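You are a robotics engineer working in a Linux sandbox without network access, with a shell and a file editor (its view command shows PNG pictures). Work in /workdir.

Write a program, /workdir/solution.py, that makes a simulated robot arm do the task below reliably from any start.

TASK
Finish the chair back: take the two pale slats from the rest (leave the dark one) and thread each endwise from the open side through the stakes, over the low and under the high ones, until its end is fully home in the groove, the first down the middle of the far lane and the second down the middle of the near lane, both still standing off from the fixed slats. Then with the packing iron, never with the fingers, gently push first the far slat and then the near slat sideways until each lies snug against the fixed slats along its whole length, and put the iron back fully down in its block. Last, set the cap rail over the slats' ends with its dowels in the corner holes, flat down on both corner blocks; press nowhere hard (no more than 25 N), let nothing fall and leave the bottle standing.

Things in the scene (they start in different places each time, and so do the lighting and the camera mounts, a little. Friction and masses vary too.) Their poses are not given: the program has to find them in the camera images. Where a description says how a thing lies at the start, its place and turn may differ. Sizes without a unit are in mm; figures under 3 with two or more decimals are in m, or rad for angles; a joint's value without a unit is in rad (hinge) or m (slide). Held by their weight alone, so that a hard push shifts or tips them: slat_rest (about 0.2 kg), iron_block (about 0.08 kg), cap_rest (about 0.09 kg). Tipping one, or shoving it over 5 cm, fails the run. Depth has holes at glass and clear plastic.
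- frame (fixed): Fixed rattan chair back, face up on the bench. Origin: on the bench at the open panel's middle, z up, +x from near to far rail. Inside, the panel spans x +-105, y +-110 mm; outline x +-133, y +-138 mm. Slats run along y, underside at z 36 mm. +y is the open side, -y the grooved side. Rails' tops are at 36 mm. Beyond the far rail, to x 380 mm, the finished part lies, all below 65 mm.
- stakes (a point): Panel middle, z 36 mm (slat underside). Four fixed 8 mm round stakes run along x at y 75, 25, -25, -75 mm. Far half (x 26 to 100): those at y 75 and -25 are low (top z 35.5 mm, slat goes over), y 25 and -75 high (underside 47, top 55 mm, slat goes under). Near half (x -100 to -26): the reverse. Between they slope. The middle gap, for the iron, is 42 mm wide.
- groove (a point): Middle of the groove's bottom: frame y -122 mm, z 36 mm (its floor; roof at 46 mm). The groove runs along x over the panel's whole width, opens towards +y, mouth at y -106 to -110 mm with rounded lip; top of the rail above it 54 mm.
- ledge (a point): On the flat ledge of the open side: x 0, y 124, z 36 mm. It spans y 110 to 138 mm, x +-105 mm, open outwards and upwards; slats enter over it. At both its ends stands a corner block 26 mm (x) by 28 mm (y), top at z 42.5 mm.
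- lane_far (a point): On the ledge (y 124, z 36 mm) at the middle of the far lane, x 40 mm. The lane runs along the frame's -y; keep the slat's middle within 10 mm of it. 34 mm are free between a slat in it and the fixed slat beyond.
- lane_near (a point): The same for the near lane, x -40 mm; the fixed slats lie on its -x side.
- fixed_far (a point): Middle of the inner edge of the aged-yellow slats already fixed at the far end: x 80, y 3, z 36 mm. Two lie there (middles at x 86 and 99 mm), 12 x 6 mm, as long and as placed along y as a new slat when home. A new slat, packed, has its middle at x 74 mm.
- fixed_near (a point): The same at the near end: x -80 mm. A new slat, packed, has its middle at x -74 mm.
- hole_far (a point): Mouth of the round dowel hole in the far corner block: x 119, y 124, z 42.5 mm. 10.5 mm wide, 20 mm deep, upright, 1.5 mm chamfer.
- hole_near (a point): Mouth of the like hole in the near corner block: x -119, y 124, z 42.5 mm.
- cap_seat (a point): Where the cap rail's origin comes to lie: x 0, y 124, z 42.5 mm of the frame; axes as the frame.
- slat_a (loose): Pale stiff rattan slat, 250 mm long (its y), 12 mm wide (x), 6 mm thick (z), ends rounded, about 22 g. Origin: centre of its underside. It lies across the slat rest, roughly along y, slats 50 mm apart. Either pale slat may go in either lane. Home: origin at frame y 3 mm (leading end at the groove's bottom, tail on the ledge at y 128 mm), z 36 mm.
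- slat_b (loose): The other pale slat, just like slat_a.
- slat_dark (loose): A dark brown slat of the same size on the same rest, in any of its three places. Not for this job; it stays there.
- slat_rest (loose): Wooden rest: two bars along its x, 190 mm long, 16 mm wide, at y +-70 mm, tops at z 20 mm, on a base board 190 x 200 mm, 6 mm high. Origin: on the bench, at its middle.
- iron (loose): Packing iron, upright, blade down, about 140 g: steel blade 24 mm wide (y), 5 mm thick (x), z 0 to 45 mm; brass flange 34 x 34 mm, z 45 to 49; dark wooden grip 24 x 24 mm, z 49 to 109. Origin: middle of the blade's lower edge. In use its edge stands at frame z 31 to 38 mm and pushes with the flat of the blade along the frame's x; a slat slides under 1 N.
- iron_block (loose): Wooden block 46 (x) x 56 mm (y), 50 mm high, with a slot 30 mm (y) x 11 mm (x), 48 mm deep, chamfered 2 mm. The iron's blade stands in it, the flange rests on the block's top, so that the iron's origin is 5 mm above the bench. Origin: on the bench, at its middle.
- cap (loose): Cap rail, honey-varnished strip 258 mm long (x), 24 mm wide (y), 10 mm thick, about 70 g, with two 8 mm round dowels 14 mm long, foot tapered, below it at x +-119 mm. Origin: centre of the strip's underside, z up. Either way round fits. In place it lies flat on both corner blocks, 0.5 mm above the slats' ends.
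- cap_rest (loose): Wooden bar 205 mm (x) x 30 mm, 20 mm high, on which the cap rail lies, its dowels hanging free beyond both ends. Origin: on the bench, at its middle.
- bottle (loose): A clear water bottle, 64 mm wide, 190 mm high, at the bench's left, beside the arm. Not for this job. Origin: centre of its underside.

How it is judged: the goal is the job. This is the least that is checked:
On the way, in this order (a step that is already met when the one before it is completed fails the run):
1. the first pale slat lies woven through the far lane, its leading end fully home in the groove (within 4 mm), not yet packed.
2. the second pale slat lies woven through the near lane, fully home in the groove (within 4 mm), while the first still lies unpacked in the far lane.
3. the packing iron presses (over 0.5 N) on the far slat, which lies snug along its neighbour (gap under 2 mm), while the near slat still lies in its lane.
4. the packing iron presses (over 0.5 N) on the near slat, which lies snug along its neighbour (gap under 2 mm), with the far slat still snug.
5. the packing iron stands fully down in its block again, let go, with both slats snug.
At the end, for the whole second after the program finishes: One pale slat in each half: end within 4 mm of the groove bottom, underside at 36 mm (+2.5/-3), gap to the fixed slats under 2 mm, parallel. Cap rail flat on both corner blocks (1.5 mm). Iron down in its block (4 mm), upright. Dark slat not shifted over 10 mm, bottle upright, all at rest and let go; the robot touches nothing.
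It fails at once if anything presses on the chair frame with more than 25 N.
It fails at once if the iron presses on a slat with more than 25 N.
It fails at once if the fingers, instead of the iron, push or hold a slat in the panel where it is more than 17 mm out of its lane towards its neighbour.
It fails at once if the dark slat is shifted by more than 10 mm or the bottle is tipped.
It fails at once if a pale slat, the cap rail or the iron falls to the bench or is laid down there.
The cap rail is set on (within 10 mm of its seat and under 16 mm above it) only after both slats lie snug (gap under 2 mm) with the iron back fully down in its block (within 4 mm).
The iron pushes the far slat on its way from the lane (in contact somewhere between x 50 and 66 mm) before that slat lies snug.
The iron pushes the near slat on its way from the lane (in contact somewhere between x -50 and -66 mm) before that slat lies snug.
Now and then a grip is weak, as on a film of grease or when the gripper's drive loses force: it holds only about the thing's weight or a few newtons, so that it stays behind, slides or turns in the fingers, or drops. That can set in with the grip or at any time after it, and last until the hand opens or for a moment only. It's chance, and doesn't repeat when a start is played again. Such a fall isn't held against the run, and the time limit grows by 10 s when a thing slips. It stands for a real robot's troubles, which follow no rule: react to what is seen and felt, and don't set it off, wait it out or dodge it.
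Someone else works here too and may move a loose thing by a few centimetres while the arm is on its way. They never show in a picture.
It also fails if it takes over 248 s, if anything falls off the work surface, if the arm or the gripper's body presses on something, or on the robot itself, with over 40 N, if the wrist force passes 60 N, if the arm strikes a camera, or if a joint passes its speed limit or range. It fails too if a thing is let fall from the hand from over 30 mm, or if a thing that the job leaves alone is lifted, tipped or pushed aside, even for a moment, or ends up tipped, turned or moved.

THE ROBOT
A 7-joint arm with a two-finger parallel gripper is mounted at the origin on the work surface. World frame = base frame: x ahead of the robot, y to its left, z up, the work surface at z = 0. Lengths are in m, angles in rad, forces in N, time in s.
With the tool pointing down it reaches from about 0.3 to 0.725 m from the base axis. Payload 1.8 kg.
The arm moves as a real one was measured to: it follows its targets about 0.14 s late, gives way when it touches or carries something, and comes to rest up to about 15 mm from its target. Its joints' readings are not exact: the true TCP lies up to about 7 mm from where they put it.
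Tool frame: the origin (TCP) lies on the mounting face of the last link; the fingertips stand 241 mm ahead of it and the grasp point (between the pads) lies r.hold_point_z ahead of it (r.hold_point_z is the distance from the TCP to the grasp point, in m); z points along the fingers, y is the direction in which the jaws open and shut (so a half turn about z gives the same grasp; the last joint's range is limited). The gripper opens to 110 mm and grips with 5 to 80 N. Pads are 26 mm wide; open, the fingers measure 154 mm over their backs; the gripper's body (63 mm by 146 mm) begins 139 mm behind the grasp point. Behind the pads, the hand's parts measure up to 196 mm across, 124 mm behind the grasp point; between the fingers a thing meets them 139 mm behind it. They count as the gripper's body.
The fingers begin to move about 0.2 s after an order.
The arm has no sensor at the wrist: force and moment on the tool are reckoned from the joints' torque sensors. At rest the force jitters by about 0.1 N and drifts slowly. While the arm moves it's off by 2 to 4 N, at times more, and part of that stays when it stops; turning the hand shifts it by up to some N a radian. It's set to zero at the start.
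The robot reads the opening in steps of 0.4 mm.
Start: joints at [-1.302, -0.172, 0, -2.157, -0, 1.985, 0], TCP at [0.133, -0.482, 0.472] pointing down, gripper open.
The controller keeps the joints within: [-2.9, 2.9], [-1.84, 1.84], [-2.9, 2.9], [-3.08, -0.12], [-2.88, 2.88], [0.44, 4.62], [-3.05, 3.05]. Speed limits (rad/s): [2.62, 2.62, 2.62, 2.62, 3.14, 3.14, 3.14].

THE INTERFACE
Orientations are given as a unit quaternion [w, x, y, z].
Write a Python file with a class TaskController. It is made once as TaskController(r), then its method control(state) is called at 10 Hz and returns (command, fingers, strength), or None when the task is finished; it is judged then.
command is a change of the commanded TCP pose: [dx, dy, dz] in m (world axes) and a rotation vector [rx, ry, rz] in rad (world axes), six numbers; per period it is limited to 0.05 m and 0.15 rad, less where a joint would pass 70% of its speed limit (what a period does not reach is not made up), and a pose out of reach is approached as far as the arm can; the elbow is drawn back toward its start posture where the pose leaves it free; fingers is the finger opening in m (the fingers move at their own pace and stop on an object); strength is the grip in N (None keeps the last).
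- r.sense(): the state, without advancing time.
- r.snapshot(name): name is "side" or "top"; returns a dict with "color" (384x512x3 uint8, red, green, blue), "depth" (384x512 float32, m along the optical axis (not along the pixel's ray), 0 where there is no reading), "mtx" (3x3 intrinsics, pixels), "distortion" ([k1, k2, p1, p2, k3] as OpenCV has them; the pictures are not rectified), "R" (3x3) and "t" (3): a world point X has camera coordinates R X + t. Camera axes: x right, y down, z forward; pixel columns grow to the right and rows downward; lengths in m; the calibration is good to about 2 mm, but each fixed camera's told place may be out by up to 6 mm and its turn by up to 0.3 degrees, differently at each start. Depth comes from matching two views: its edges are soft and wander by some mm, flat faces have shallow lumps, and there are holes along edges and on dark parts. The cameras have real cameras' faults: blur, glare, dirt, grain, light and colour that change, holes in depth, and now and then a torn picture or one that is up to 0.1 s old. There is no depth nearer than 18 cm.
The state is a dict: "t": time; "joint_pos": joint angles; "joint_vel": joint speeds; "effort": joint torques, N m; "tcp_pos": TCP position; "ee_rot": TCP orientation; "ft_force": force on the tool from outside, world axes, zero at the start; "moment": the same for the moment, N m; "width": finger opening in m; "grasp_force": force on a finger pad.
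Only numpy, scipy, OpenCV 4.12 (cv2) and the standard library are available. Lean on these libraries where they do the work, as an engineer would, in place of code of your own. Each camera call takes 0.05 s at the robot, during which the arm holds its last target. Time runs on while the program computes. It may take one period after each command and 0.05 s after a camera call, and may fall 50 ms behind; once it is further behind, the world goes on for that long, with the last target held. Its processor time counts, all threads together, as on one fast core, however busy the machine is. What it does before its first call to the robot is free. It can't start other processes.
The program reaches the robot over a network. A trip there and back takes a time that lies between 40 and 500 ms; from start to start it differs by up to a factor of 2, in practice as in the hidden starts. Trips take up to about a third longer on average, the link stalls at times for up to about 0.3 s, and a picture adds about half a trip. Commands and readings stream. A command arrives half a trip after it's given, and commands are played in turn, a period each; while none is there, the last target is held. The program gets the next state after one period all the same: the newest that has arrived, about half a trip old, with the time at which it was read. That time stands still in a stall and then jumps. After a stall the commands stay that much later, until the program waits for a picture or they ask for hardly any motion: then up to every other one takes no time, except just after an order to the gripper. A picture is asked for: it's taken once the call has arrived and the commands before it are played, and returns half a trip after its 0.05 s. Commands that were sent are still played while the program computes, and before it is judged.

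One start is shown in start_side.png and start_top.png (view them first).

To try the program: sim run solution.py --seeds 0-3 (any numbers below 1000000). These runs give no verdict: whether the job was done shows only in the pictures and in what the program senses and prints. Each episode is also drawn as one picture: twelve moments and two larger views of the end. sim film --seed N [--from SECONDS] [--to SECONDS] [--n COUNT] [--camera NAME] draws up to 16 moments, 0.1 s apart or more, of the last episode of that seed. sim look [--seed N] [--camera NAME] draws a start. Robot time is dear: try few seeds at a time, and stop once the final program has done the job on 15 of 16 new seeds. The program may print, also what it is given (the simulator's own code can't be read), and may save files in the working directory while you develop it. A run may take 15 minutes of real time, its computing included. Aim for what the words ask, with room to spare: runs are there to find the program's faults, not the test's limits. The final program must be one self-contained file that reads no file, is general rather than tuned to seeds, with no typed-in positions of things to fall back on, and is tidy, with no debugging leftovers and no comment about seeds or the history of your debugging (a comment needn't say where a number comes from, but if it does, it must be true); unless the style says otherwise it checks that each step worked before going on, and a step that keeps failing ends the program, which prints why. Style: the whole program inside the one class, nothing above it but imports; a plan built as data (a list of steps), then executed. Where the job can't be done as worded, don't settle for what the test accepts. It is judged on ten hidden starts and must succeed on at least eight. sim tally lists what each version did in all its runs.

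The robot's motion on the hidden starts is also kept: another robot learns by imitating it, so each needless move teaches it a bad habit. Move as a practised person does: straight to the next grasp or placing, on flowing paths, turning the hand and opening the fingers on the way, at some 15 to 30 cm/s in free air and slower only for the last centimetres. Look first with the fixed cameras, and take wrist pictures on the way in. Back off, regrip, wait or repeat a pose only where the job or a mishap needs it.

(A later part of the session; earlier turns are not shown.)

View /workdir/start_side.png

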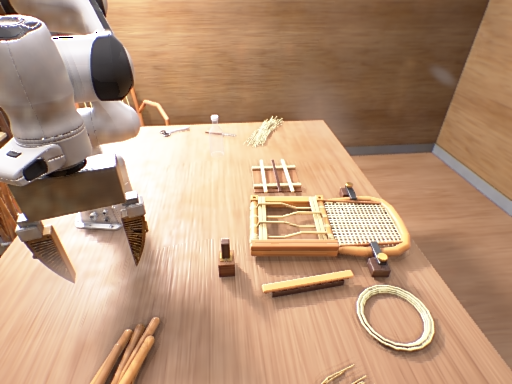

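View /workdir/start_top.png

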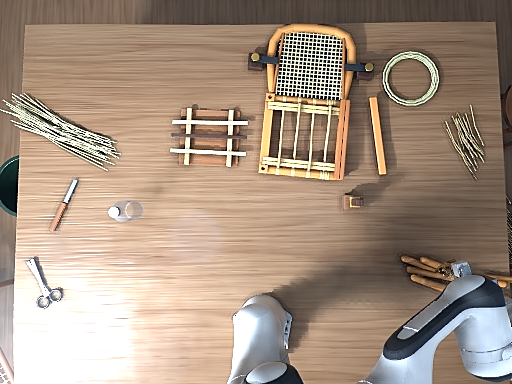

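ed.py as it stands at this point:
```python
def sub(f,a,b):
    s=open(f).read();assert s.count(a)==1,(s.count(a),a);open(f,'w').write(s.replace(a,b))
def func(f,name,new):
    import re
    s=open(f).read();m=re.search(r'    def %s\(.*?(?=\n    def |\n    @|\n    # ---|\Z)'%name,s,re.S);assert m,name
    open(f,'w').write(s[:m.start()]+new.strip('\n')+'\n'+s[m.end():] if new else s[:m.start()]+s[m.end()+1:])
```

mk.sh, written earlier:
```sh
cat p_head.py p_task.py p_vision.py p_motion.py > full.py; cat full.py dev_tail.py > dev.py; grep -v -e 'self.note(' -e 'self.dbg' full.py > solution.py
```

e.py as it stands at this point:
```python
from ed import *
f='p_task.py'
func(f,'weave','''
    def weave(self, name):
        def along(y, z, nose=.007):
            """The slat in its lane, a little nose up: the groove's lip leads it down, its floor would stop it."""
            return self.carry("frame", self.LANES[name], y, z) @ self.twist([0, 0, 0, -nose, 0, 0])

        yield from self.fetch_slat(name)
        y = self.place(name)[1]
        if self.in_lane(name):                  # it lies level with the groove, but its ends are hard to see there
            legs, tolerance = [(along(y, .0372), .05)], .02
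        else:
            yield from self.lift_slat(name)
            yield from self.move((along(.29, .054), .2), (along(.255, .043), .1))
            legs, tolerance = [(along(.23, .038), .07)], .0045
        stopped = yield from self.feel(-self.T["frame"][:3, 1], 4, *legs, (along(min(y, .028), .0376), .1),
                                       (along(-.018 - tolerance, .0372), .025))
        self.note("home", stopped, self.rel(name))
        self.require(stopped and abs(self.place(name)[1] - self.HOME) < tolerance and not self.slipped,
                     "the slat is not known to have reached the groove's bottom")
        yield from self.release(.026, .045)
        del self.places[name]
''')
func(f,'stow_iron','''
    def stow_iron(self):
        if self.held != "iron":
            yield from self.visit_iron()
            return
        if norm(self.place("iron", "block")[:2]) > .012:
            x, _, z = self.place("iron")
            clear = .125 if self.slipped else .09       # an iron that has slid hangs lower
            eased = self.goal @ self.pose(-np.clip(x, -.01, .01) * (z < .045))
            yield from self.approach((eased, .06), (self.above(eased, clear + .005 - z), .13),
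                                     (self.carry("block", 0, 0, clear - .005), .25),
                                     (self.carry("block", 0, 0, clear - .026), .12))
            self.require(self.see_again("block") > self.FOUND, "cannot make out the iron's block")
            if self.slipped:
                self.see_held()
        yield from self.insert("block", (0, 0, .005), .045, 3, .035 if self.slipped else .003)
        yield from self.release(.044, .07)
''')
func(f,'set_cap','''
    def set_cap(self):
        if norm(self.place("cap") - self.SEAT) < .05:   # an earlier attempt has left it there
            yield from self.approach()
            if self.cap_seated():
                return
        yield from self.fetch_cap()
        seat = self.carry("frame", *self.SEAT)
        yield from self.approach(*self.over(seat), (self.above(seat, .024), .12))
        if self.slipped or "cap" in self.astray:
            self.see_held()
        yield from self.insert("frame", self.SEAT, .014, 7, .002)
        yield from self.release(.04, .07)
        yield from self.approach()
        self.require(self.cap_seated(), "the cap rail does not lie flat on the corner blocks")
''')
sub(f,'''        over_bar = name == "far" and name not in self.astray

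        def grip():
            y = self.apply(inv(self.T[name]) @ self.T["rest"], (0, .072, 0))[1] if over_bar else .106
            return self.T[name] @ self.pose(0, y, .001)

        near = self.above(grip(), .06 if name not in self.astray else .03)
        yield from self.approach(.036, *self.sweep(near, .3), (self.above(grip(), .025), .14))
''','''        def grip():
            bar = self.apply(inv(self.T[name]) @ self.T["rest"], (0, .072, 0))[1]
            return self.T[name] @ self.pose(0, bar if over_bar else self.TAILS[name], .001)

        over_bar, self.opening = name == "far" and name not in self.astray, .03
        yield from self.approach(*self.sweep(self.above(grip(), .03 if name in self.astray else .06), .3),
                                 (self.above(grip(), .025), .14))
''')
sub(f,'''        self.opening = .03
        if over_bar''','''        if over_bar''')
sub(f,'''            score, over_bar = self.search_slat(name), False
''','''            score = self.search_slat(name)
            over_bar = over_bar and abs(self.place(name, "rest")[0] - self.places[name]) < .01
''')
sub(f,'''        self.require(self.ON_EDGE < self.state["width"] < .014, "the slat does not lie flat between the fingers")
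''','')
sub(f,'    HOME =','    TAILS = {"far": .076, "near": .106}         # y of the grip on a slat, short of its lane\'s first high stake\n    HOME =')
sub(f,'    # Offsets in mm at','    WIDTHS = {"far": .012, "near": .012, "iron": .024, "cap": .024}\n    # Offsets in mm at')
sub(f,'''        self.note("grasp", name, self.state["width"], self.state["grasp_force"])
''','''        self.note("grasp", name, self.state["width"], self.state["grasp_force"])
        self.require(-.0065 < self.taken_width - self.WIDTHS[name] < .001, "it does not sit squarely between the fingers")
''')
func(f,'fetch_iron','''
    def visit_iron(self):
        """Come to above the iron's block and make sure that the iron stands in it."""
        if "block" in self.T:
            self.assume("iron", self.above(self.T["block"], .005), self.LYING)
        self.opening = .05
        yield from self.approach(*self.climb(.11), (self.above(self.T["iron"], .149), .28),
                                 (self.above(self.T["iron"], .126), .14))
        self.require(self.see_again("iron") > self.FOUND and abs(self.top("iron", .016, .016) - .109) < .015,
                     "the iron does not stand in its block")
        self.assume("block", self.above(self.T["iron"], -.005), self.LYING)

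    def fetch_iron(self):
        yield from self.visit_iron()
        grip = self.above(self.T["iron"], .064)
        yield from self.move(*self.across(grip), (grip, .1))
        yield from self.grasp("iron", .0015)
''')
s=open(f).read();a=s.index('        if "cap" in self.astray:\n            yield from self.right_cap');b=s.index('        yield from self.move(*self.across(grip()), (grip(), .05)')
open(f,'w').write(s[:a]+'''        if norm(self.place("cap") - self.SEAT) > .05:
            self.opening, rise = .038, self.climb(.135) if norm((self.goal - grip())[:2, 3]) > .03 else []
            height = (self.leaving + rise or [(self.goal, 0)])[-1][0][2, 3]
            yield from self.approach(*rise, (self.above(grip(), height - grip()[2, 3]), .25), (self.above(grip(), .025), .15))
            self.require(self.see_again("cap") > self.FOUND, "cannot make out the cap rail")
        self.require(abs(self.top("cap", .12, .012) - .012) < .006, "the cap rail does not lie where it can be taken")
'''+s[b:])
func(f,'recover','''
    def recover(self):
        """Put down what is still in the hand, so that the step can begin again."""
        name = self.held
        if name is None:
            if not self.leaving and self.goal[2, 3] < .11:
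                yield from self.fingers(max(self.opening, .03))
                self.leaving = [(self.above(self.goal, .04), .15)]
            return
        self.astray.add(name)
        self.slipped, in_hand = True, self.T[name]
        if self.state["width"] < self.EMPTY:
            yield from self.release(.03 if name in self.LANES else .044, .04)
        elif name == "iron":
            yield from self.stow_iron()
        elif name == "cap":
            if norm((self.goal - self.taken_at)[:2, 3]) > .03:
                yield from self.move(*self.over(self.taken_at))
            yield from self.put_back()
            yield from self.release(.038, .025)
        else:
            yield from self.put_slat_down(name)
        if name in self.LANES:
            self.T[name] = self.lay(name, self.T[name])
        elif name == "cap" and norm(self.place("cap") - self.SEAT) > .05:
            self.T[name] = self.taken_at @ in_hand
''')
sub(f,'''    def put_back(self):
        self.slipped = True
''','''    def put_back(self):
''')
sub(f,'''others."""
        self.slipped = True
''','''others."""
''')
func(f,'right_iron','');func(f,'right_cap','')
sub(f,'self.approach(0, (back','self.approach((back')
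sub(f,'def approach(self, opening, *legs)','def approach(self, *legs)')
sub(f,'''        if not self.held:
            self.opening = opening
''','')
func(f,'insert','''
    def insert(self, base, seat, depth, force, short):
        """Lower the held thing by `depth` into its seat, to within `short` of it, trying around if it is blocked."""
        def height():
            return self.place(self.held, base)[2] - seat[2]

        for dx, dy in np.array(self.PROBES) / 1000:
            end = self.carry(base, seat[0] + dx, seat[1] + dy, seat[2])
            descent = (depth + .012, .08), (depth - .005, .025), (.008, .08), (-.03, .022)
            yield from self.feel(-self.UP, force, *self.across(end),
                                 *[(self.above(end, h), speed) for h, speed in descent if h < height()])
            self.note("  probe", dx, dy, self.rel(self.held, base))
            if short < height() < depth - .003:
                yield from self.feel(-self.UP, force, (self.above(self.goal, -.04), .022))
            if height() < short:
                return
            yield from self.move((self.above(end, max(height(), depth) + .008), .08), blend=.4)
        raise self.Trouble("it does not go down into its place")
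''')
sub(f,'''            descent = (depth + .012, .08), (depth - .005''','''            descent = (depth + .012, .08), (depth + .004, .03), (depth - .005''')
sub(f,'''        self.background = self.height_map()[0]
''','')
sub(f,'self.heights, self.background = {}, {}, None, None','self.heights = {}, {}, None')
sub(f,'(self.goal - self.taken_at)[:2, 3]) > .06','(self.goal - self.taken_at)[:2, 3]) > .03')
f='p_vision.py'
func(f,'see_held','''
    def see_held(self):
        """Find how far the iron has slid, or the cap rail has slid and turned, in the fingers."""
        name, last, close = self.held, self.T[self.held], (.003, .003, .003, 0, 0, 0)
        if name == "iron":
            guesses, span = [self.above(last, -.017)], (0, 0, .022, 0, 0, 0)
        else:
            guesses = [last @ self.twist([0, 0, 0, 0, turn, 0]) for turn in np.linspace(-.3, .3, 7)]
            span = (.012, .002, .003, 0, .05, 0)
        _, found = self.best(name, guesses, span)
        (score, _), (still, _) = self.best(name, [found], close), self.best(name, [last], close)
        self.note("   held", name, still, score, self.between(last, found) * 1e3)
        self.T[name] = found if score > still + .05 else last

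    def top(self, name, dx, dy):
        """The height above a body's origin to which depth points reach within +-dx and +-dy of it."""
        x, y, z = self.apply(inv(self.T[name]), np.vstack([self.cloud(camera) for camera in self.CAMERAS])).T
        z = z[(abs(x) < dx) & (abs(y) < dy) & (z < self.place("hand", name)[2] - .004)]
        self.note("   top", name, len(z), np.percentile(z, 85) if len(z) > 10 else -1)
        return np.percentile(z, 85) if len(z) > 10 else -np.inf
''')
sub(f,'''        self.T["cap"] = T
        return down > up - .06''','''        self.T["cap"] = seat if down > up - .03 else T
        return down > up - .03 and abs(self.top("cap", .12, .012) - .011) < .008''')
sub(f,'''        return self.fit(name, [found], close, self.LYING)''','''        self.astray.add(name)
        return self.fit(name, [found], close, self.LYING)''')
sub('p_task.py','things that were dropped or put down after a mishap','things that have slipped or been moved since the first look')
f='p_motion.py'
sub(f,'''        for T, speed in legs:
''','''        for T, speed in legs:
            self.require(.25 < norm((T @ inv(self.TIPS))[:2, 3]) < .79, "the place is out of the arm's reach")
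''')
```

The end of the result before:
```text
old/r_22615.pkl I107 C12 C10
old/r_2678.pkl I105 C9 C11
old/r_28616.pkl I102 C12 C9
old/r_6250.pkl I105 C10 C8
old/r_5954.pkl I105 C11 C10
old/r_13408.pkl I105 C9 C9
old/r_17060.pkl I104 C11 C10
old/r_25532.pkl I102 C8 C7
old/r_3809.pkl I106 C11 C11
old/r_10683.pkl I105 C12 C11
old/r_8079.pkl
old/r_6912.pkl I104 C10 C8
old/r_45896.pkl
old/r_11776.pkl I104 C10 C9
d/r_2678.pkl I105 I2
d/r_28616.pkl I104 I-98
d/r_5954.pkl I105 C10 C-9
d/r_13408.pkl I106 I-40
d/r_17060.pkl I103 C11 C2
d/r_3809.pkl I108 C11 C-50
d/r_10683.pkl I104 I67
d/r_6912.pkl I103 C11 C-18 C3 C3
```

```bash
cd /workdir; cat > e.py <<'E'
from ed import *
sub('p_task.py','abs(self.top("iron", .016, .016) - .109) < .015','self.present("iron")')
sub('p_task.py','abs(self.top("cap", .12, .012) - .012) < .006','self.present("cap")')
sub('p_vision.py','abs(self.top("cap", .12, .012) - .011) < .008','self.present("cap")')
func('p_vision.py','top','''
    def present(self, name):
        """Whether the depth points over the iron's or the cap rail's place reach as high as its top."""
        dx, dy, top, margin = (.016, .016, .105, .01) if name == "iron" else (.12, .012, .0105, .006)
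        x, y, z = self.apply(inv(self.T[name]), np.vstack([self.cloud(camera) for camera in self.CAMERAS])).T
        z = z[(abs(x) < dx) & (abs(y) < dy) & (z < self.place("hand", name)[2] - .004)]
        self.note("   top", name, len(z), np.percentile(z, 85) if len(z) > 10 else -1)
        return len(z) > 10 and abs(np.percentile(z, 85) - top) < margin
''')
E
python3 e.py; sh mk.sh; mkdir -p drops; mv d/r_* drops/; sim run dev.py --seeds 100-107 > l1.txt; grep -v -e drawn -e " rest " -e droop l1.txt
```

```text
seed 100: ran (59.39 s, 1.35 s of it while the program computed)
  peaks (forces smoothed over 0.04 s; joint_speed as a share of its limit): {'wrist_N': 10.71, 'joint_speed': 0.34}
  printed:
      7.6 touch True [[614.6 361.5  19.7]]
      8.5 grasp far 0.00962 22
     15.2 home True [40.2  2.6 38.  -4.1 -0.8  4.6]
     20.2 grasp near 0.00962 22
     26.8 home True [-39.2   1.7  38.7  -4.8  -3.3   4.6]
     30.6    again iron 0.451 0.429 [  1.5   1.    0.    0.   -0.  -86.7]
     30.6    top iron 273 0.106
     32.4 grasp iron 0.0226 40
     37.5 packed True [65.8  0.3 33.6  0.3 19.8 -0.9]
     40.3 packed True [-65.7  -0.4  38.   -1.1 -28.5  -1.8]
     43.8    again block 0.557 0.559 [ 0.1 -0.5  0.  -0.   0.  43.3]
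     45.8   probe 0 0 [ 0.3 -0.4  4.9 -0.7 -0.1 -0.1]
     49.5    again cap 0.512 0.52 [ 0.1 -0.5  0.1 -0.  -0.   0. ]
     49.5    top cap 604 0.0121
     51.2 grasp cap 0.0215 35
     56.0   probe 0 0 [  0.4 123.9  42.   -0.9  -0.5  -0.2]
     57.9    seated 0.468 0.342
     57.9    top cap 230 0.0104
    The chair back is finished.
    d/r_26879.pkl
seed 101: ran (60.06 s, 1.39 s of it while the program computed)
  peaks (forces smoothed over 0.04 s; joint_speed as a share of its limit): {'wrist_N': 11.12, 'joint_speed': 0.23}
  printed:
      8.0 touch True [[554.6 383.9  21.4]]
      9.0 grasp far 0.00962 22
     15.9 home True [39.7  2.5 37.6 -3.8  1.2  2.6]
     20.9 grasp near 0.00962 22
     27.7 home True [-39.7   1.1  37.9  -4.4   0.    3.7]
     31.5    again iron 0.576 0.576 [0. 0. 0. 0. 0. 0.]
     31.5    top iron 207 0.102
     33.4 grasp iron 0.0222 42.1
     38.5 packed True [66.5  0.2 33.5  2.1 21.8 -0.2]
     41.1 packed True [-65.9  -0.2  35.2  -3.4 -20.1   1. ]
     44.3    again block 0.594 0.597 [ 0.1 -2.2  0.   0.   0.   0. ]
     46.2   probe 0 0 [ 0.1  0.   4.9  0.5  0.4 -0.2]
     50.2    again cap 0.52 0.515 [-1.  -0.1  0.1 -0.  -0.1  0. ]
     50.2    top cap 692 0.00928
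     51.8 grasp cap 0.0215 35
     56.6   probe 0 0 [  0.5 123.9  42.   -0.7  -0.6  -0.3]
     58.6    seated 0.479 0.347
     58.6    top cap 373 0.00721
    The chair back is finished.
    d/r_22290.pkl
seed 102: ran (60.31 s, 1.35 s of it while the program computed)
  peaks (forces smoothed over 0.04 s; joint_speed as a share of its limit): {'wrist_N': 9.33, 'joint_speed': 0.38}; upsets: ['bottle was moved 26 mm at 5.3 s']
  printed:
      7.9 touch True [[632.9 364.3  19.7]]
      8.8 grasp far 0.00962 21.8
     15.2 home True [40.2  2.9 38.2 -5.3 -1.9  3.5]
     20.4 grasp near 0.00962 21.8
     26.9 home True [-39.6   2.9  38.6  -5.2  -2.8   2.4]
     30.5    again iron 0.442 0.442 [0. 0. 0. 0. 0. 0.]
     30.5    top iron 184 0.103
     32.5 grasp iron 0.0222 40
     37.6 packed True [66.2  0.1 33.6 -0.5 26.9  0.2]
     40.4 packed True [-66.5  -0.2  35.4  -0.3 -21.2  -0.9]
     43.6    again block 0.544 0.544 [0. 0. 0. 0. 0. 0.]
     45.4   probe 0 0 [-0.1  0.1  4.9  0.8  1.2 -0.1]
     49.1    again cap 0.516 0.516 [-1.9  0.9 -0.1  0.  -0.1 -0. ]
     49.1    top cap 730 0.0124
     50.7 grasp cap 0.0215 35
     56.8   probe 0 0 [  0.2 123.9  42.2  -0.6   0.1  -0.2]
     58.9    seated 0.438 0.368
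     58.9    top cap 168 0.0105
    The chair back is finished.
    d/r_13801.pkl
seed 103: ran (63.96 s, 1.8 s of it while the program computed)
  peaks (forces smoothed over 0.04 s; joint_speed as a share of its limit): {'wrist_N': 8.91, 'joint_speed': 0.24}; upsets: ['bottle was moved 18 mm at 4.3 s']
  printed:
      6.8 touch True [[503.  216.9  21. ]]
      7.8 grasp far 0.00962 22
    8.0 s, weave the far slat: the grip gave
     10.8    search 0.639 [-0.5  3.4  0.   0.   0.   7.5]
     12.6 grasp far 0.00777 22.1
     19.1 home True [39.9  1.1 37.6 -4.5 -0.1 -0.5]
     24.1 grasp near 0.00777 22.1
     30.6 home True [-40.7   1.6  37.5  -4.7   4.8   4.3]
     34.3    again iron 0.493 0.493 [0. 0. 0. 0. 0. 0.]
     34.3    top iron 293 0.103
     36.2 grasp iron 0.0222 40.1
     41.6 packed True [66.6  0.1 33.8  2.4 25.8  0.7]
     44.3 packed True [-66.6  -0.5  35.1  -7.  -21.7   3.1]
     47.6    again block 0.536 0.515 [ -0.4  -0.8   0.    0.   -0.  -16.2]
     49.4   probe 0 0 [-0.1  0.2  4.8  0.3  0.8  0.1]
     54.2    again cap 0.532 0.555 [-1.1 -0.1  0.1 -0.   0.1 -0. ]
     54.2    top cap 702 0.00911
     55.9 grasp cap 0.02 35
     60.5   probe 0 0 [ -0.4 123.6  41.7  -0.5   1.2  -0.4]
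     62.5    seated 0.475 0.378
     62.5    top cap 357 0.00814
    The chair back is finished.
    d/r_15954.pkl
seed 104: ran (77.26 s, 2.5 s of it while the program computed)
  peaks (forces smoothed over 0.04 s; joint_speed as a share of its limit): {'wrist_N': 9.21, 'joint_speed': 0.33}
  printed:
      7.6 touch True [[638.3 335.   19.7]]
      8.5 grasp far 0.00962 22
     15.3 home True [39.9  2.6 38.  -5.8  0.2  4.6]
     20.6 grasp near 0.00962 22
    21.1 s, weave the near slat: the grip gave
     24.3    search 0.712 [0. 0. 0. 0. 0. 0.]
     26.1 grasp near 0.0074 22.2
    26.3 s, weave the near slat: the grip gave
     29.2    search 0.667 [0. 0. 0. 0. 0. 0.]
     31.0 grasp near 0.0074 22.4
    32.3 s, weave the near slat: the slat hangs down from the fingers
     35.3    search 0.67 [-0.2 -1.1  0.   0.   0.   0. ]
     37.2 grasp near 0.00777 22.1
     43.9 home True [-39.6   2.9  38.5  -4.5  -1.8   3. ]
     47.8    again iron 0.518 0.507 [  0.8   0.2  -0.   -0.   -0.  -37.9]
     47.8    top iron 279 0.106
     49.6 grasp iron 0.0222 40.2
     55.1 packed True [66.   0.2 33.6  0.6 26.6 -0.8]
     57.8 packed True [-67.2  -0.4  35.9  -1.4 -24.   -1.1]
     61.3    again block 0.569 0.588 [  0.3  -0.7   0.   -0.   -0.  -10.8]
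     63.2   probe 0 0 [ 0.   0.1  4.9  0.5  0.4 -0. ]
     67.1    again cap 0.447 0.433 [ -0.7   3.6  -0.   -0.   -0.  -32.5]
     67.1    top cap 642 0.0111
     68.7 grasp cap 0.0192 35
     73.7   probe 0 0 [ -0.3 123.7  42.   -0.8   1.1  -0.5]
     75.8    seated 0.42 0.31
     75.8    top cap 239 0.0113
    The chair back is finished.
    d/r_2465.pkl
seed 105: ran (64.08 s, 1.45 s of it while the program computed)
  peaks (forces smoothed over 0.04 s; joint_speed as a share of its limit): {'wrist_N': 11.48, 'joint_speed': 0.33}; upsets: ['bottle was moved 29 mm at 24.0 s']
  printed:
      8.0 touch True [[568.1 396.9  21.8]]
      9.1 grasp far 0.00962 19.4
     16.4 home True [40.3  1.9 37.5 -3.4  0.4  4.9]
     22.2 grasp near 0.00962 19.3
     28.8 home True [-40.    2.4  38.1  -5.8  -0.1  -0.2]
     33.0    again iron 0.491 0.491 [0. 0. 0. 0. 0. 0.]
     33.0    top iron 266 0.103
     35.0 grasp iron 0.0218 40
     40.6 packed True [66.6  0.1 33.6  1.5 25.4 -0.2]
     43.2 packed True [-65.7  -0.1  35.5  -1.7 -22.4   0.1]
     47.1    again block 0.638 0.641 [ 0.6 -1.   0.  -0.   0.  16.2]
     49.0   probe 0 0 [ 0.  -0.   4.9  0.1  0.3 -0. ]
     53.6    again cap 0.483 0.496 [-1.1 -0.2  0.  -0.   0.1 -0. ]
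     53.6    top cap 733 0.0102
     55.1 grasp cap 0.0215 35
     60.5   probe 0 0 [  0.5 123.9  41.9  -0.7  -0.5  -0.1]
     62.6    seated 0.432 0.344
     62.6    top cap 351 0.00717
    The chair back is finished.
    d/r_28931.pkl
seed 106: ran (63.36 s, 1.3 s of it while the program computed)
  peaks (forces smoothed over 0.04 s; joint_speed as a share of its limit): {'wrist_N': 11.01, 'joint_speed': 0.27}
  printed:
      7.3 touch True [[446.2 294.8  20.7]]
      8.5 grasp far 0.00962 22.1
     15.7 home True [40.   1.9 37.9 -6.1  0.2  2.8]
     21.6 grasp near 0.00962 22
     28.4 home True [-39.6   2.8  38.4  -5.   -1.2   3.1]
     32.4    again iron 0.507 0.507 [0. 0. 0. 0. 0. 0.]
     32.4    top iron 252 0.103
     34.4 grasp iron 0.0222 40
     39.8 packed True [65.9 -0.1 33.5  0.2 29.1  0.5]
     42.5 packed True [-66.3   0.   35.8  -1.5 -26.    0.6]
     45.8    again block 0.592 0.621 [-0.8 -1.9 -0.  -0.  -0.  43.3]
     47.7   probe 0 0 [0.2 0.1 4.8 0.  0.1 0.1]
     52.5    again cap 0.555 0.549 [ -2.3  -0.3   0.   -0.   -0.2 -10. ]
     52.5    top cap 589 0.00893
     54.5 grasp cap 0.0215 35
     59.7   probe 0 0 [  0.2 123.4  41.7  -1.2  -0.   -1.3]
     61.9    seated 0.501 0.395
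     61.9    top cap 402 0.00739
    The chair back is finished.
    d/r_18847.pkl
seed 107: ran (61.38 s, 1.37 s of it while the program computed)
  peaks (forces smoothed over 0.04 s; joint_speed as a share of its limit): {'wrist_N': 10.93, 'joint_speed': 0.34}
  printed:
      8.2 touch True [[570.  397.2  19.3]]
      9.2 grasp far 0.00962 22
     16.0 home True [40.1  2.4 37.8 -5.   0.4  3.9]
     21.3 grasp near 0.00962 22
     27.7 home True [-39.9   2.1  38.2  -6.1  -0.1  -0.1]
     31.5    again iron 0.488 0.494 [  0.    0.    0.   -0.   -0.  -37.9]
     31.5    top iron 199 0.101
     33.4 grasp iron 0.0222 40
     38.4 packed True [66.5  0.1 33.7  1.4 24.1 -0.9]
     41.0 packed True [-66.   -0.3  35.4  -1.8 -21.2  -0.7]
     44.2    again block 0.601 0.596 [  0.6  -2.3   0.   -0.   -0.  -65. ]
     46.0   probe 0 0 [ 0.1  0.1  4.9  0.4  0.3 -0.1]
     49.9    again cap 0.552 0.54 [-0.8 -1.1  0.2 -0.1 -0.1  2.5]
     49.9    top cap 674 0.00939
     51.5 grasp cap 0.0215 33.3
     57.7   probe 0 0 [  0.5 124.   41.8  -0.6  -0.6  -0.1]
     59.9    seated 0.465 0.346
     59.9    top cap 289 0.00713
    The chair back is finished.
    d/r_8327.pkl
8 run
```

```bash
cd /workdir && sh mk.sh; wc -l solution.py; cat p_head.py p_task.py
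```

```bash
cd /workdir && cat p_vision.py
```

```bash
cd /workdir && cat p_motion.py; cat mk.sh dev_tail.py slip_tail.py cases.txt ed.py
```

```text
1083 solution.py
from itertools import product

import cv2
import numpy as np
from numpy.linalg import inv, norm
from scipy import ndimage
from scipy.linalg import block_diag, cho_factor, cho_solve, null_space
from scipy.optimize import brentq
from scipy.spatial.distance import pdist, squareform
from scipy.spatial.transform import Rotation


class TaskController:
    """Weaves two slats into a chair back, packs them with the iron and sets the cap rail on."""

    # The arm: modified Denavit-Hartenberg rows (a, d, sin alpha), and the fingertips seen from the TCP.
    LINKS = ((0, .333, 0), (0, 0, -1), (0, .316, 1), (.0825, 0, 1), (-.0825, .384, -1), (0, 0, 1), (.088, .107, 1))
    TIPS = np.array([[0, -1, 0, 0], [-1, 0, 0, 0], [0, 0, -1, .241], [0, 0, 0, 1]])
    # Offsets of its joint readings, measured from pictures and touches; refined during the job.
    JOINT_OFFSETS = np.array([1, -2.3, 6.4, 3.4, 1.4, 0, 0]) / 1000
    # Its servo, fitted to recorded joint torques: springs and dampers at the joints and at the TCP, dry friction.
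    JOINT_SPRING, TOOL_SPRING = np.diag([40, 30, 50, 25, 35, 25, 10]), np.diag([400] * 3 + [15] * 3)
    JOINT_DAMPER, TOOL_DAMPER = np.diag([4, 6, 5, 5, 3, 2, 1]), np.diag([37] * 3 + [2] * 3)
    JOINT_INERTIA, TOOL_MASS = np.diag([.33, 1, .05, .04, .05, .2, .03]), 3.5
    FRICTION = np.array([1.13, 1.42, .53, .93, .85, .36, .39])
    BIAS, BIAS_SLOPE = np.array([-.38, -1.4, .1, .43, 0, 0, 0]), np.array([.7, 0, .3, 0, 0, 0, 0])
    ELBOW_PULL, BREAKAWAY = .087, .0004
    PERIOD, TURN_RATE = .1, .9
    LEVER = np.array([1, 1, 1, .2, .2, .2])     # weighs turns against shifts
    # The hand's outline in mm: its body's centre and size; a finger's thickness by height above its tip.
    BODY = (0, 0, 193.5), (144.5, 48.5, 70)
    FINGER = ((2, 3.5), (15.5, 11), (35.5, 20.5), (53.5, 27), (69.5, 32))
    EMPTY, ON_EDGE = .0013, .0055               # openings under which they hold nothing, or a slat on its edge

    UP = np.array([0, 0, 1.0])
    CAMERAS = ("top", "side")
    BODIES = CAMERAS + ("frame", "rest", "far", "near", "dark", "iron", "block", "cap", "hand")
    LYING = (.01, .01, .0002, .001, .001, .1)   # uncertainty of a thing at rest before it is measured
    SLAT_SPAN = (.009, .02, 0, 0, 0, .07)       # how far a slat is looked for around its place on the rest
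    CAP_SPAN = (.016, .01, 0, 0, 0, .06)
    FOUND, CLEAR = .3, .42                      # share of an outline that shows: enough, and beyond doubt
    SUBPIXEL = .25

    # The height map's grid, and the things' reliefs as rectangles (x0, x1, y0, y1, height) in mm.
    CORNER, CELL, GRID = np.array([.25, -.62]), .004, (140, 310)
    UNSEEN = 12                                 # misfit counted for a cell without depth
    RELIEFS = {
        "frame": [(-150, 133, -150, 150, 0), (-133, 133, -138, 138, 37), (-80, 80, -110, 110, 5),
                  (-133, 133, -138, -108, 54)],
        "rest": [(-115, 115, -140, 140, 0), (-95, 95, -100, 100, 6), (-95, 95, 62, 78, 20), (-95, 95, -78, -62, 20)],
        "iron": [(-36, 36, -41, 41, 0), (-23, 23, -28, 28, 48), (-12, 12, -12, 12, 105)],
        "block": [(-36, 36, -41, 41, 0), (-23, 23, -28, 28, 46)],
        "cap": [(-150, 150, -30, 30, 0), (-129, 129, -13, 13, 30)],
    }

    # The job.
    LANES = {"far": .04, "near": -.04}
    TAILS = {"far": .076, "near": .106}         # y of the grip on a slat, short of its lane's first high stake
    HOME = .003                                 # y of a slat's origin in the frame when it is home
    SNUG = .0655                                # |x| of the blade in the frame when a slat is snug
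    SEAT = (0, .124, .0425)                     # the cap rail's place in the frame
    WEIGHTS = {"far": .22, "near": .22, "iron": 1.4, "cap": .7}
    GRIPS = {"far": 22, "near": 22, "iron": 40, "cap": 35}
    WIDTHS = {"far": .012, "near": .012, "iron": .024, "cap": .024}
    # Offsets in mm at which a slot or a pair of holes is tried for, in turn.
    PROBES = ((0, 0), (0, -3), (0, 3), (3, 0), (-3, 0), (3.5, -3.5), (-3.5, -3.5), (-3.5, 3.5), (3.5, 3.5),
              (6.5, 0), (-6.5, 0), (0, -6.5), (0, 6.5))
    ATTEMPTS = 5

    class Trouble(Exception):
        """A step did not work."""

    def __init__(self, r):
        self.r = r
        self.state, self.fresh, self.lag = r.sense(), True, 2
        # What is known: poses by name, the joints' offsets and the covariance of both.
        self.T, self.joint_error = {}, self.JOINT_OFFSETS
        self.P = np.diag([0.0] * (6 * len(self.BODIES) - 6) + [.001 ** 2] * 7)
        self.views, self.rays, self.heights = {}, {}, None
        self.places = {}                        # x on the rest of the slats that are still there
        self.astray = set()                     # things that have slipped or been moved since the first look
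        # The hand.
        self.held, self.taken_at, self.taken_width, self.slipped = None, None, 0, False
        self.opening, self.strength, self.leaving = self.state["width"], 20, []
        # The model arm.
        self.model = self.target = self.state["joint_pos"].copy()
        self.commanded, self.postures = self.kinematics(self.model)[0], np.tile(self.model, (8, 1))
        self.sliding, self.trim = np.zeros(7), np.zeros(6)
        self.goal, self.recent, self.pressing = self.tips(), [], 0.0

        self.plan = [
            ("look at the bench", self.survey),
            ("weave the far slat", self.weave, "far"),
            ("weave the near slat", self.weave, "near"),
            ("pack the far slat", self.pack, "far"),
            ("pack the near slat", self.pack, "near"),
            ("put the iron back", self.stow_iron),
            ("set the cap rail", self.set_cap),
        ]
        self.running = self.execute()

    def control(self, state):
        self.fresh, self.state = state["t"] > self.state["t"], state
        command = next(self.running, None)
        return None if command is None else (command, self.opening, self.strength)

    def execute(self):
        """Run the plan. A step is a generator of commands that raises Trouble if one of its checks fails."""
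        for title, step, *arguments in self.plan:
            for attempt in range(self.ATTEMPTS):
                try:
                    if attempt:
                        yield from self.recover()
                    yield from step(*arguments)
                    break
                except self.Trouble as trouble:
                    print(f"{self.state['t']:.1f} s, {title}: {trouble}")
                    self.relax()
            else:
                print(f"Stopped: could not {title} in {self.ATTEMPTS} attempts.")
                return
        print("The chair back is finished.")

    def require(self, condition, complaint):
        if not condition:
            raise self.Trouble(complaint)

    # ------------------------------------------------------------------ the steps

    def survey(self):
        start, self.rays, self.places = self.state["t"], {}, {}
        self.look()
        trip = ((self.state["t"] - start) / len(self.CAMERAS) - .05) / 1.3
        self.lag = 1 + np.clip(trip, .04, .6) / self.PERIOD     # periods from a goal to its reading
        for thing, see in (("frame", self.see_frame), ("slats", self.see_rest),
                           ("iron", self.see_iron), ("cap rail", self.see_cap)):
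            self.require(see() > self.FOUND, f"cannot make out the {thing}")
        self.see_hand()
        yield from ()

    def weave(self, name):
        def along(y, z, nose=.007):
            """The slat in its lane, a little nose up: the groove's lip leads it down, its floor would stop it."""
            return self.carry("frame", self.LANES[name], y, z) @ self.twist([0, 0, 0, -nose, 0, 0])

        yield from self.fetch_slat(name)
        y = self.place(name)[1]
        if self.in_lane(name):                  # it lies level with the groove, but its ends are hard to see there
            legs, tolerance = [(along(y, .0372), .05)], .02
        else:
            yield from self.lift_slat(name)
            yield from self.move((along(.29, .054), .2), (along(.255, .043), .1))
            legs, tolerance = [(along(.23, .038), .07)], .0045
        stopped = yield from self.feel(-self.T["frame"][:3, 1], 4, *legs, (along(min(y, .028), .0376), .1),
                                       (along(-.018 - tolerance, .0372), .025))
        self.note("home", stopped, self.rel(name))
        self.require(stopped and abs(self.place(name)[1] - self.HOME) < tolerance and not self.slipped,
                     "the slat is not known to have reached the groove's bottom")
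        yield from self.release(.026, .045)
        del self.places[name]

    def pack(self, name):
        side = np.sign(self.LANES[name])
        if self.held != "iron":
            yield from self.fetch_iron()
            yield from self.move((self.carry("block", 0, 0, .09), .12), (self.carry("frame", .012 * side, 0, .085), .25),
                                 (self.carry("frame", .012 * side, 0, .036), .09))
        stopped = yield from self.feel(side * self.T["frame"][:3, 0], 4,
                                       (self.carry("frame", side * .024, 0, .0338), .13),
                                       (self.carry("frame", side * .058, 0, .0338), .045),
                                       (self.carry("frame", side * .1, 0, .0338), .025))
        self.note("packed", stopped, self.rel("iron"))
        self.require(stopped and -.0015 < side * self.place("iron")[0] - self.SNUG < .006,
                     "the iron did not stop where the slat is snug")

    def stow_iron(self):
        if self.held != "iron":
            yield from self.visit_iron()
            return
        if norm(self.place("iron", "block")[:2]) > .012:
            x, _, z = self.place("iron")
            clear = .125 if self.slipped else .09       # an iron that has slid hangs lower
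            eased = self.goal @ self.pose(-np.clip(x, -.01, .01) * (z < .045))
            yield from self.approach((eased, .06), (self.above(eased, clear + .005 - z), .13),
                                     (self.carry("block", 0, 0, clear - .005), .25),
                                     (self.carry("block", 0, 0, clear - .026), .12))
            self.require(self.see_again("block") > self.FOUND, "cannot make out the iron's block")
            if self.slipped:
                self.see_held()
        yield from self.insert("block", (0, 0, .005), .045, 3, .035 if self.slipped else .003)
        yield from self.release(.044, .07)

    def set_cap(self):
        if norm(self.place("cap") - self.SEAT) < .05:   # an earlier attempt has left it there
            yield from self.approach()
            if self.cap_seated():
                return
        yield from self.fetch_cap()
        seat = self.carry("frame", *self.SEAT)
        yield from self.approach(*self.over(seat), (self.above(seat, .024), .12))
        if self.slipped or "cap" in self.astray:
            self.see_held()
        yield from self.insert("frame", self.SEAT, .014, 7, .002)
        yield from self.release(.04, .07)
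        yield from self.approach()
        self.require(self.cap_seated(), "the cap rail does not lie flat on the corner blocks")

    # ------------------------------------------------------------------ fetching things

    def fetch_slat(self, name):
        """Grip a slat by its tail, the fingertips just above its underside so that they clear the ledge.

        The first slat is gripped over the rest's bar, whose touch tells the fingertips' true height.
        """
        def grip():
            bar = self.apply(inv(self.T[name]) @ self.T["rest"], (0, .072, 0))[1]
            return self.T[name] @ self.pose(0, bar if over_bar else self.TAILS[name], .001)

        over_bar, self.opening = name == "far" and name not in self.astray, .03
        yield from self.approach(*self.sweep(self.above(grip(), .03 if name in self.astray else .06), .3),
                                 (self.above(grip(), .025), .14))
        score = 0 if name in self.astray else self.see_rest(name)
        if score < self.CLEAR:
            score = self.search_slat(name)
            over_bar = over_bar and abs(self.place(name, "rest")[0] - self.places[name]) < .01
        self.require(score > self.FOUND, "cannot make out the slat")
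        if over_bar:
            stopped = yield from self.feel(-self.UP, 2.5, *self.across(grip()), (self.above(grip(), .007), .05),
                                           (self.above(grip(), -.02), .018))
            X = self.tips()[None, :3, 3]
            self.note("touch", stopped, X * 1e3)
            self.require(stopped and abs(X[0, 2] - .02) < .005, "the fingertips missed the rest's bar")
            self.update(self.rows("hand", X, self.UP[None]), .02 - X[:, 2], .0003)
            yield from self.move((grip(), .04), blend=.3)
        else:
            yield from self.move(*self.across(grip()), (self.above(grip(), .006), .06), (grip(), .025), blend=.5)
        yield from self.grasp(name, .0007)

    def lift_slat(self, name):
        inside = .26 - self.place(name)[1] if name in self.astray and abs(self.place(name)[0]) < .15 else 0
        back = self.goal @ self.pose(y=max(inside, 0))
        level = self.pose(*back[:2, 3], max(back[2, 3] + .015, .051), self.yaw_of(back))
        yield from self.move((back, .08), (level, .1), blend=.5)
        yield from self.settle(.003)
        self.look()
        self.require(self.droop(name) < .06, "the slat hangs down from the fingers")

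    def in_lane(self, name):
        """Whether the slat lies level in its lane, with its leading end on the ledge or beyond."""
        ends = self.apply(inv(self.T["frame"]) @ self.where(name), [(0, -.125, 0), (0, .125, 0)])
        return ends[0, 1] < .12 and (abs(ends[:, ::2] - (self.LANES[name], .038)) < (.02, .005)).all()

    def visit_iron(self):
        """Come to above the iron's block and make sure that the iron stands in it."""
        if "block" in self.T:
            self.assume("iron", self.above(self.T["block"], .005), self.LYING)
        self.opening = .05
        yield from self.approach(*self.climb(.11), (self.above(self.T["iron"], .149), .28),
                                 (self.above(self.T["iron"], .126), .14))
        self.require(self.see_again("iron") > self.FOUND and self.present("iron"),
                     "the iron does not stand in its block")
        self.assume("block", self.above(self.T["iron"], -.005), self.LYING)

    def fetch_iron(self):
        yield from self.visit_iron()
        grip = self.above(self.T["iron"], .064)
        yield from self.move(*self.across(grip), (grip, .1))
        yield from self.grasp("iron", .0015)

    def fetch_cap(self):
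        def grip():
            """In the middle, unless the iron stands in the way of a finger there."""
            x, y, _ = self.place("iron", "cap")
            aside = x - np.copysign(.036, x) if abs(y) < .075 and abs(x) < .036 else 0
            return self.T["cap"] @ self.pose(aside, 0, .002, np.pi / 2)

        if norm(self.place("cap") - self.SEAT) > .05:
            self.opening, rise = .038, self.climb(.135) if norm((self.goal - grip())[:2, 3]) > .03 else []
            height = (self.leaving + rise or [(self.goal, 0)])[-1][0][2, 3]
            yield from self.approach(*rise, (self.above(grip(), height - grip()[2, 3]), .25), (self.above(grip(), .025), .15))
            self.require(self.see_again("cap") > self.FOUND, "cannot make out the cap rail")
        self.require(self.present("cap"), "the cap rail does not lie where it can be taken")
        yield from self.move(*self.across(grip()), (grip(), .05), blend=.4)
        yield from self.grasp("cap", .001)

    def over(self, end):
        """Legs that carry the cap rail to above a pose, over the frame and, if it is in the way, over the iron."""
        way = self.between(self.goal, end)
        iron = np.array([(inv(self.moved(self.goal, u * way) @ self.T["cap"]) @ self.T["iron"])[:2, 3]
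                         for u in np.linspace(0, 1, 30)])
        top = .155 if (abs(iron) < (.175, .05)).all(1).any() else .11
        if norm(way[:2]) < .03:
            top = .08
        return [(self.above(self.goal, top - self.goal[2, 3]), .16), (self.above(end, top - .01 - end[2, 3]), .25)]

    # ------------------------------------------------------------------ mishaps

    def recover(self):
        """Put down what is still in the hand, so that the step can begin again."""
        name = self.held
        if name is None:
            if not self.leaving and self.goal[2, 3] < .11:
                yield from self.fingers(max(self.opening, .03))
                self.leaving = [(self.above(self.goal, .04), .15)]
            return
        self.astray.add(name)
        self.slipped, in_hand = True, self.T[name]
        if self.state["width"] < self.EMPTY:
            yield from self.release(.03 if name in self.LANES else .044, .04)
        elif name == "iron":
            yield from self.stow_iron()
        elif name == "cap":
            if norm((self.goal - self.taken_at)[:2, 3]) > .03:
                yield from self.move(*self.over(self.taken_at))
            yield from self.put_back()
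            yield from self.release(.038, .025)
        else:
            yield from self.put_slat_down(name)
        if name in self.LANES:
            self.T[name] = self.lay(name, self.T[name])
        elif name == "cap" and norm(self.place("cap") - self.SEAT) > .05:
            self.T[name] = self.taken_at @ in_hand

    def put_back(self):
        yield from self.feel(-self.UP, 3, *self.across(self.taken_at), (self.above(self.taken_at, .008), .08),
                             (self.taken_at, .03))

    def put_slat_down(self, name):
        """Leave a slat in its lane if that bears it; else bring it back, unless it would drag over the others."""
        if not (self.in_lane(name) and self.place(name)[1] < .1):
            returning = True
            if norm((self.goal - self.taken_at)[:2, 3]) > .012:
                back = self.goal @ self.pose(y=max(.28 - self.place(name)[1], 0))
                yield from self.approach((back, .08), (self.above(back, .085 - back[2, 3]), .1))
                reach = .125 - self.T[name][1, 3]
                returning = self.goal[2, 3] - reach * np.sin(self.droop(name)) > .03
            if returning:
                yield from self.put_back()
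            else:
                yield from self.feel(-self.UP, 3, (self.above(self.goal, .035 - self.goal[2, 3]), .08),
                                     (self.above(self.goal, .01 - self.goal[2, 3]), .03))
        on_edge = self.EMPTY < self.state["width"] < self.ON_EDGE
        yield from self.release(.026, .03)
        if on_edge:                             # brush it over, away from the dark slat
            away = -np.sign((inv(self.goal) @ self.T["rest"] @ self.pose(self.places["dark"]))[0, 3])
            self.leaving = [(self.goal @ self.pose(x * away, 0, z), .04) for x, z in ((0, .008), (.02, .008), (.02, .03))]

    # ------------------------------------------------------------------ parts of steps

    def approach(self, *legs):
        """Leave the last place, go along the legs, and take pictures at their end."""
        legs, self.leaving = (*self.leaving, *legs), []
        yield from self.move(*legs, blend=.7)
        yield from self.settle(.003)
        self.look()
        self.see_hand()

    def climb(self, z):
        """A leg straight up to a height, if the hand is lower."""
        last = self.leaving[-1][0] if self.leaving else self.goal
        return [(self.above(last, z - last[2, 3]), .2)] if last[2, 3] < z else []

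    def across(self, T):
        """A level leg to above a pose, if that is not under the hand."""
        over = self.above(T, max(self.goal[2, 3] - T[2, 3], 0))
        return [(over, .1), (over, .1)] if norm(self.between(self.goal, over) * self.LEVER) > .006 else []

    def insert(self, base, seat, depth, force, short):
        """Lower the held thing by `depth` into its seat, to within `short` of it, trying around if it is blocked."""
        def height():
            return self.place(self.held, base)[2] - seat[2]

        for dx, dy in np.array(self.PROBES) / 1000:
            end = self.carry(base, seat[0] + dx, seat[1] + dy, seat[2])
            descent = (depth + .012, .08), (depth + .004, .03), (depth - .005, .025), (.008, .08), (-.03, .022)
            yield from self.feel(-self.UP, force, *self.across(end),
                                 *[(self.above(end, h), speed) for h, speed in descent if h < height()])
            self.note("  probe", dx, dy, self.rel(self.held, base))
            if short < height() < depth - .003:
                yield from self.feel(-self.UP, force, (self.above(self.goal, -.04), .022))
            if height() < short:
                return
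            yield from self.move((self.above(end, max(height(), depth) + .008), .08), blend=.4)
        raise self.Trouble("it does not go down into its place")

    def grasp(self, name, within):
        yield from self.settle(within)
        self.strength = self.GRIPS[name]
        yield from self.fingers(0)
        self.require(self.state["width"] > self.EMPTY, "the fingers closed on nothing")
        # The jaws centre the thing and square it to themselves.
        seen = inv(self.tips()) @ self.T[name]
        axis = abs(seen[0, :3]).argmax()
        squaring = Rotation.align_vectors((np.sign(seen[0, axis]), 0, 0), seen[:3, axis])[0].as_rotvec()
        seen = self.moved(seen, np.r_[-seen[0, 3], 0, 0, squaring])
        self.held, self.taken_at, self.taken_width, self.slipped = name, self.tips(), self.state["width"], False
        self.assume(name, seen, np.zeros(6))
        self.note("grasp", name, self.state["width"], self.state["grasp_force"])
        self.require(-.0065 < self.taken_width - self.WIDTHS[name] < .001, "it does not sit squarely between the fingers")

    def mind_grip(self):
        """Raise Trouble when the held thing is lost, or when the grip gives where putting it back is safest."""
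        name, width = self.held, self.state["width"]
        if name is None:
            return
        self.require(width > self.EMPTY, "it slipped out of the fingers")
        if not self.slipped and (self.state["grasp_force"] < .5 * self.strength or abs(width - self.taken_width) > .0015):
            self.slipped = True
            on_the_way = name == "cap" and norm((self.goal - self.taken_at)[:2, 3]) > .03
            self.require(on_the_way or name in self.LANES and self.in_lane(name), "the grip gave")

    def release(self, opening, rise):
        """Let go; the next move starts by drawing the fingers back."""
        name, T = self.held, self.where(self.held)
        self.held = None
        self.assume(name, T, self.LYING)
        yield from self.fingers(opening)
        self.leaving = [(self.goal @ self.pose(z=rise), .15)]

    def carry(self, base, x, y, z):
        """The fingertips' pose that puts the held thing at a place of another body, square to it."""
        return self.T[base] @ self.pose(x, y, z) @ inv(self.T[self.held])

    def place(self, name, base="frame"):
        return (inv(self.T[base]) @ self.where(name))[:3, 3]

    def above(self, T, height):
        return self.pose(z=height) @ T
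```

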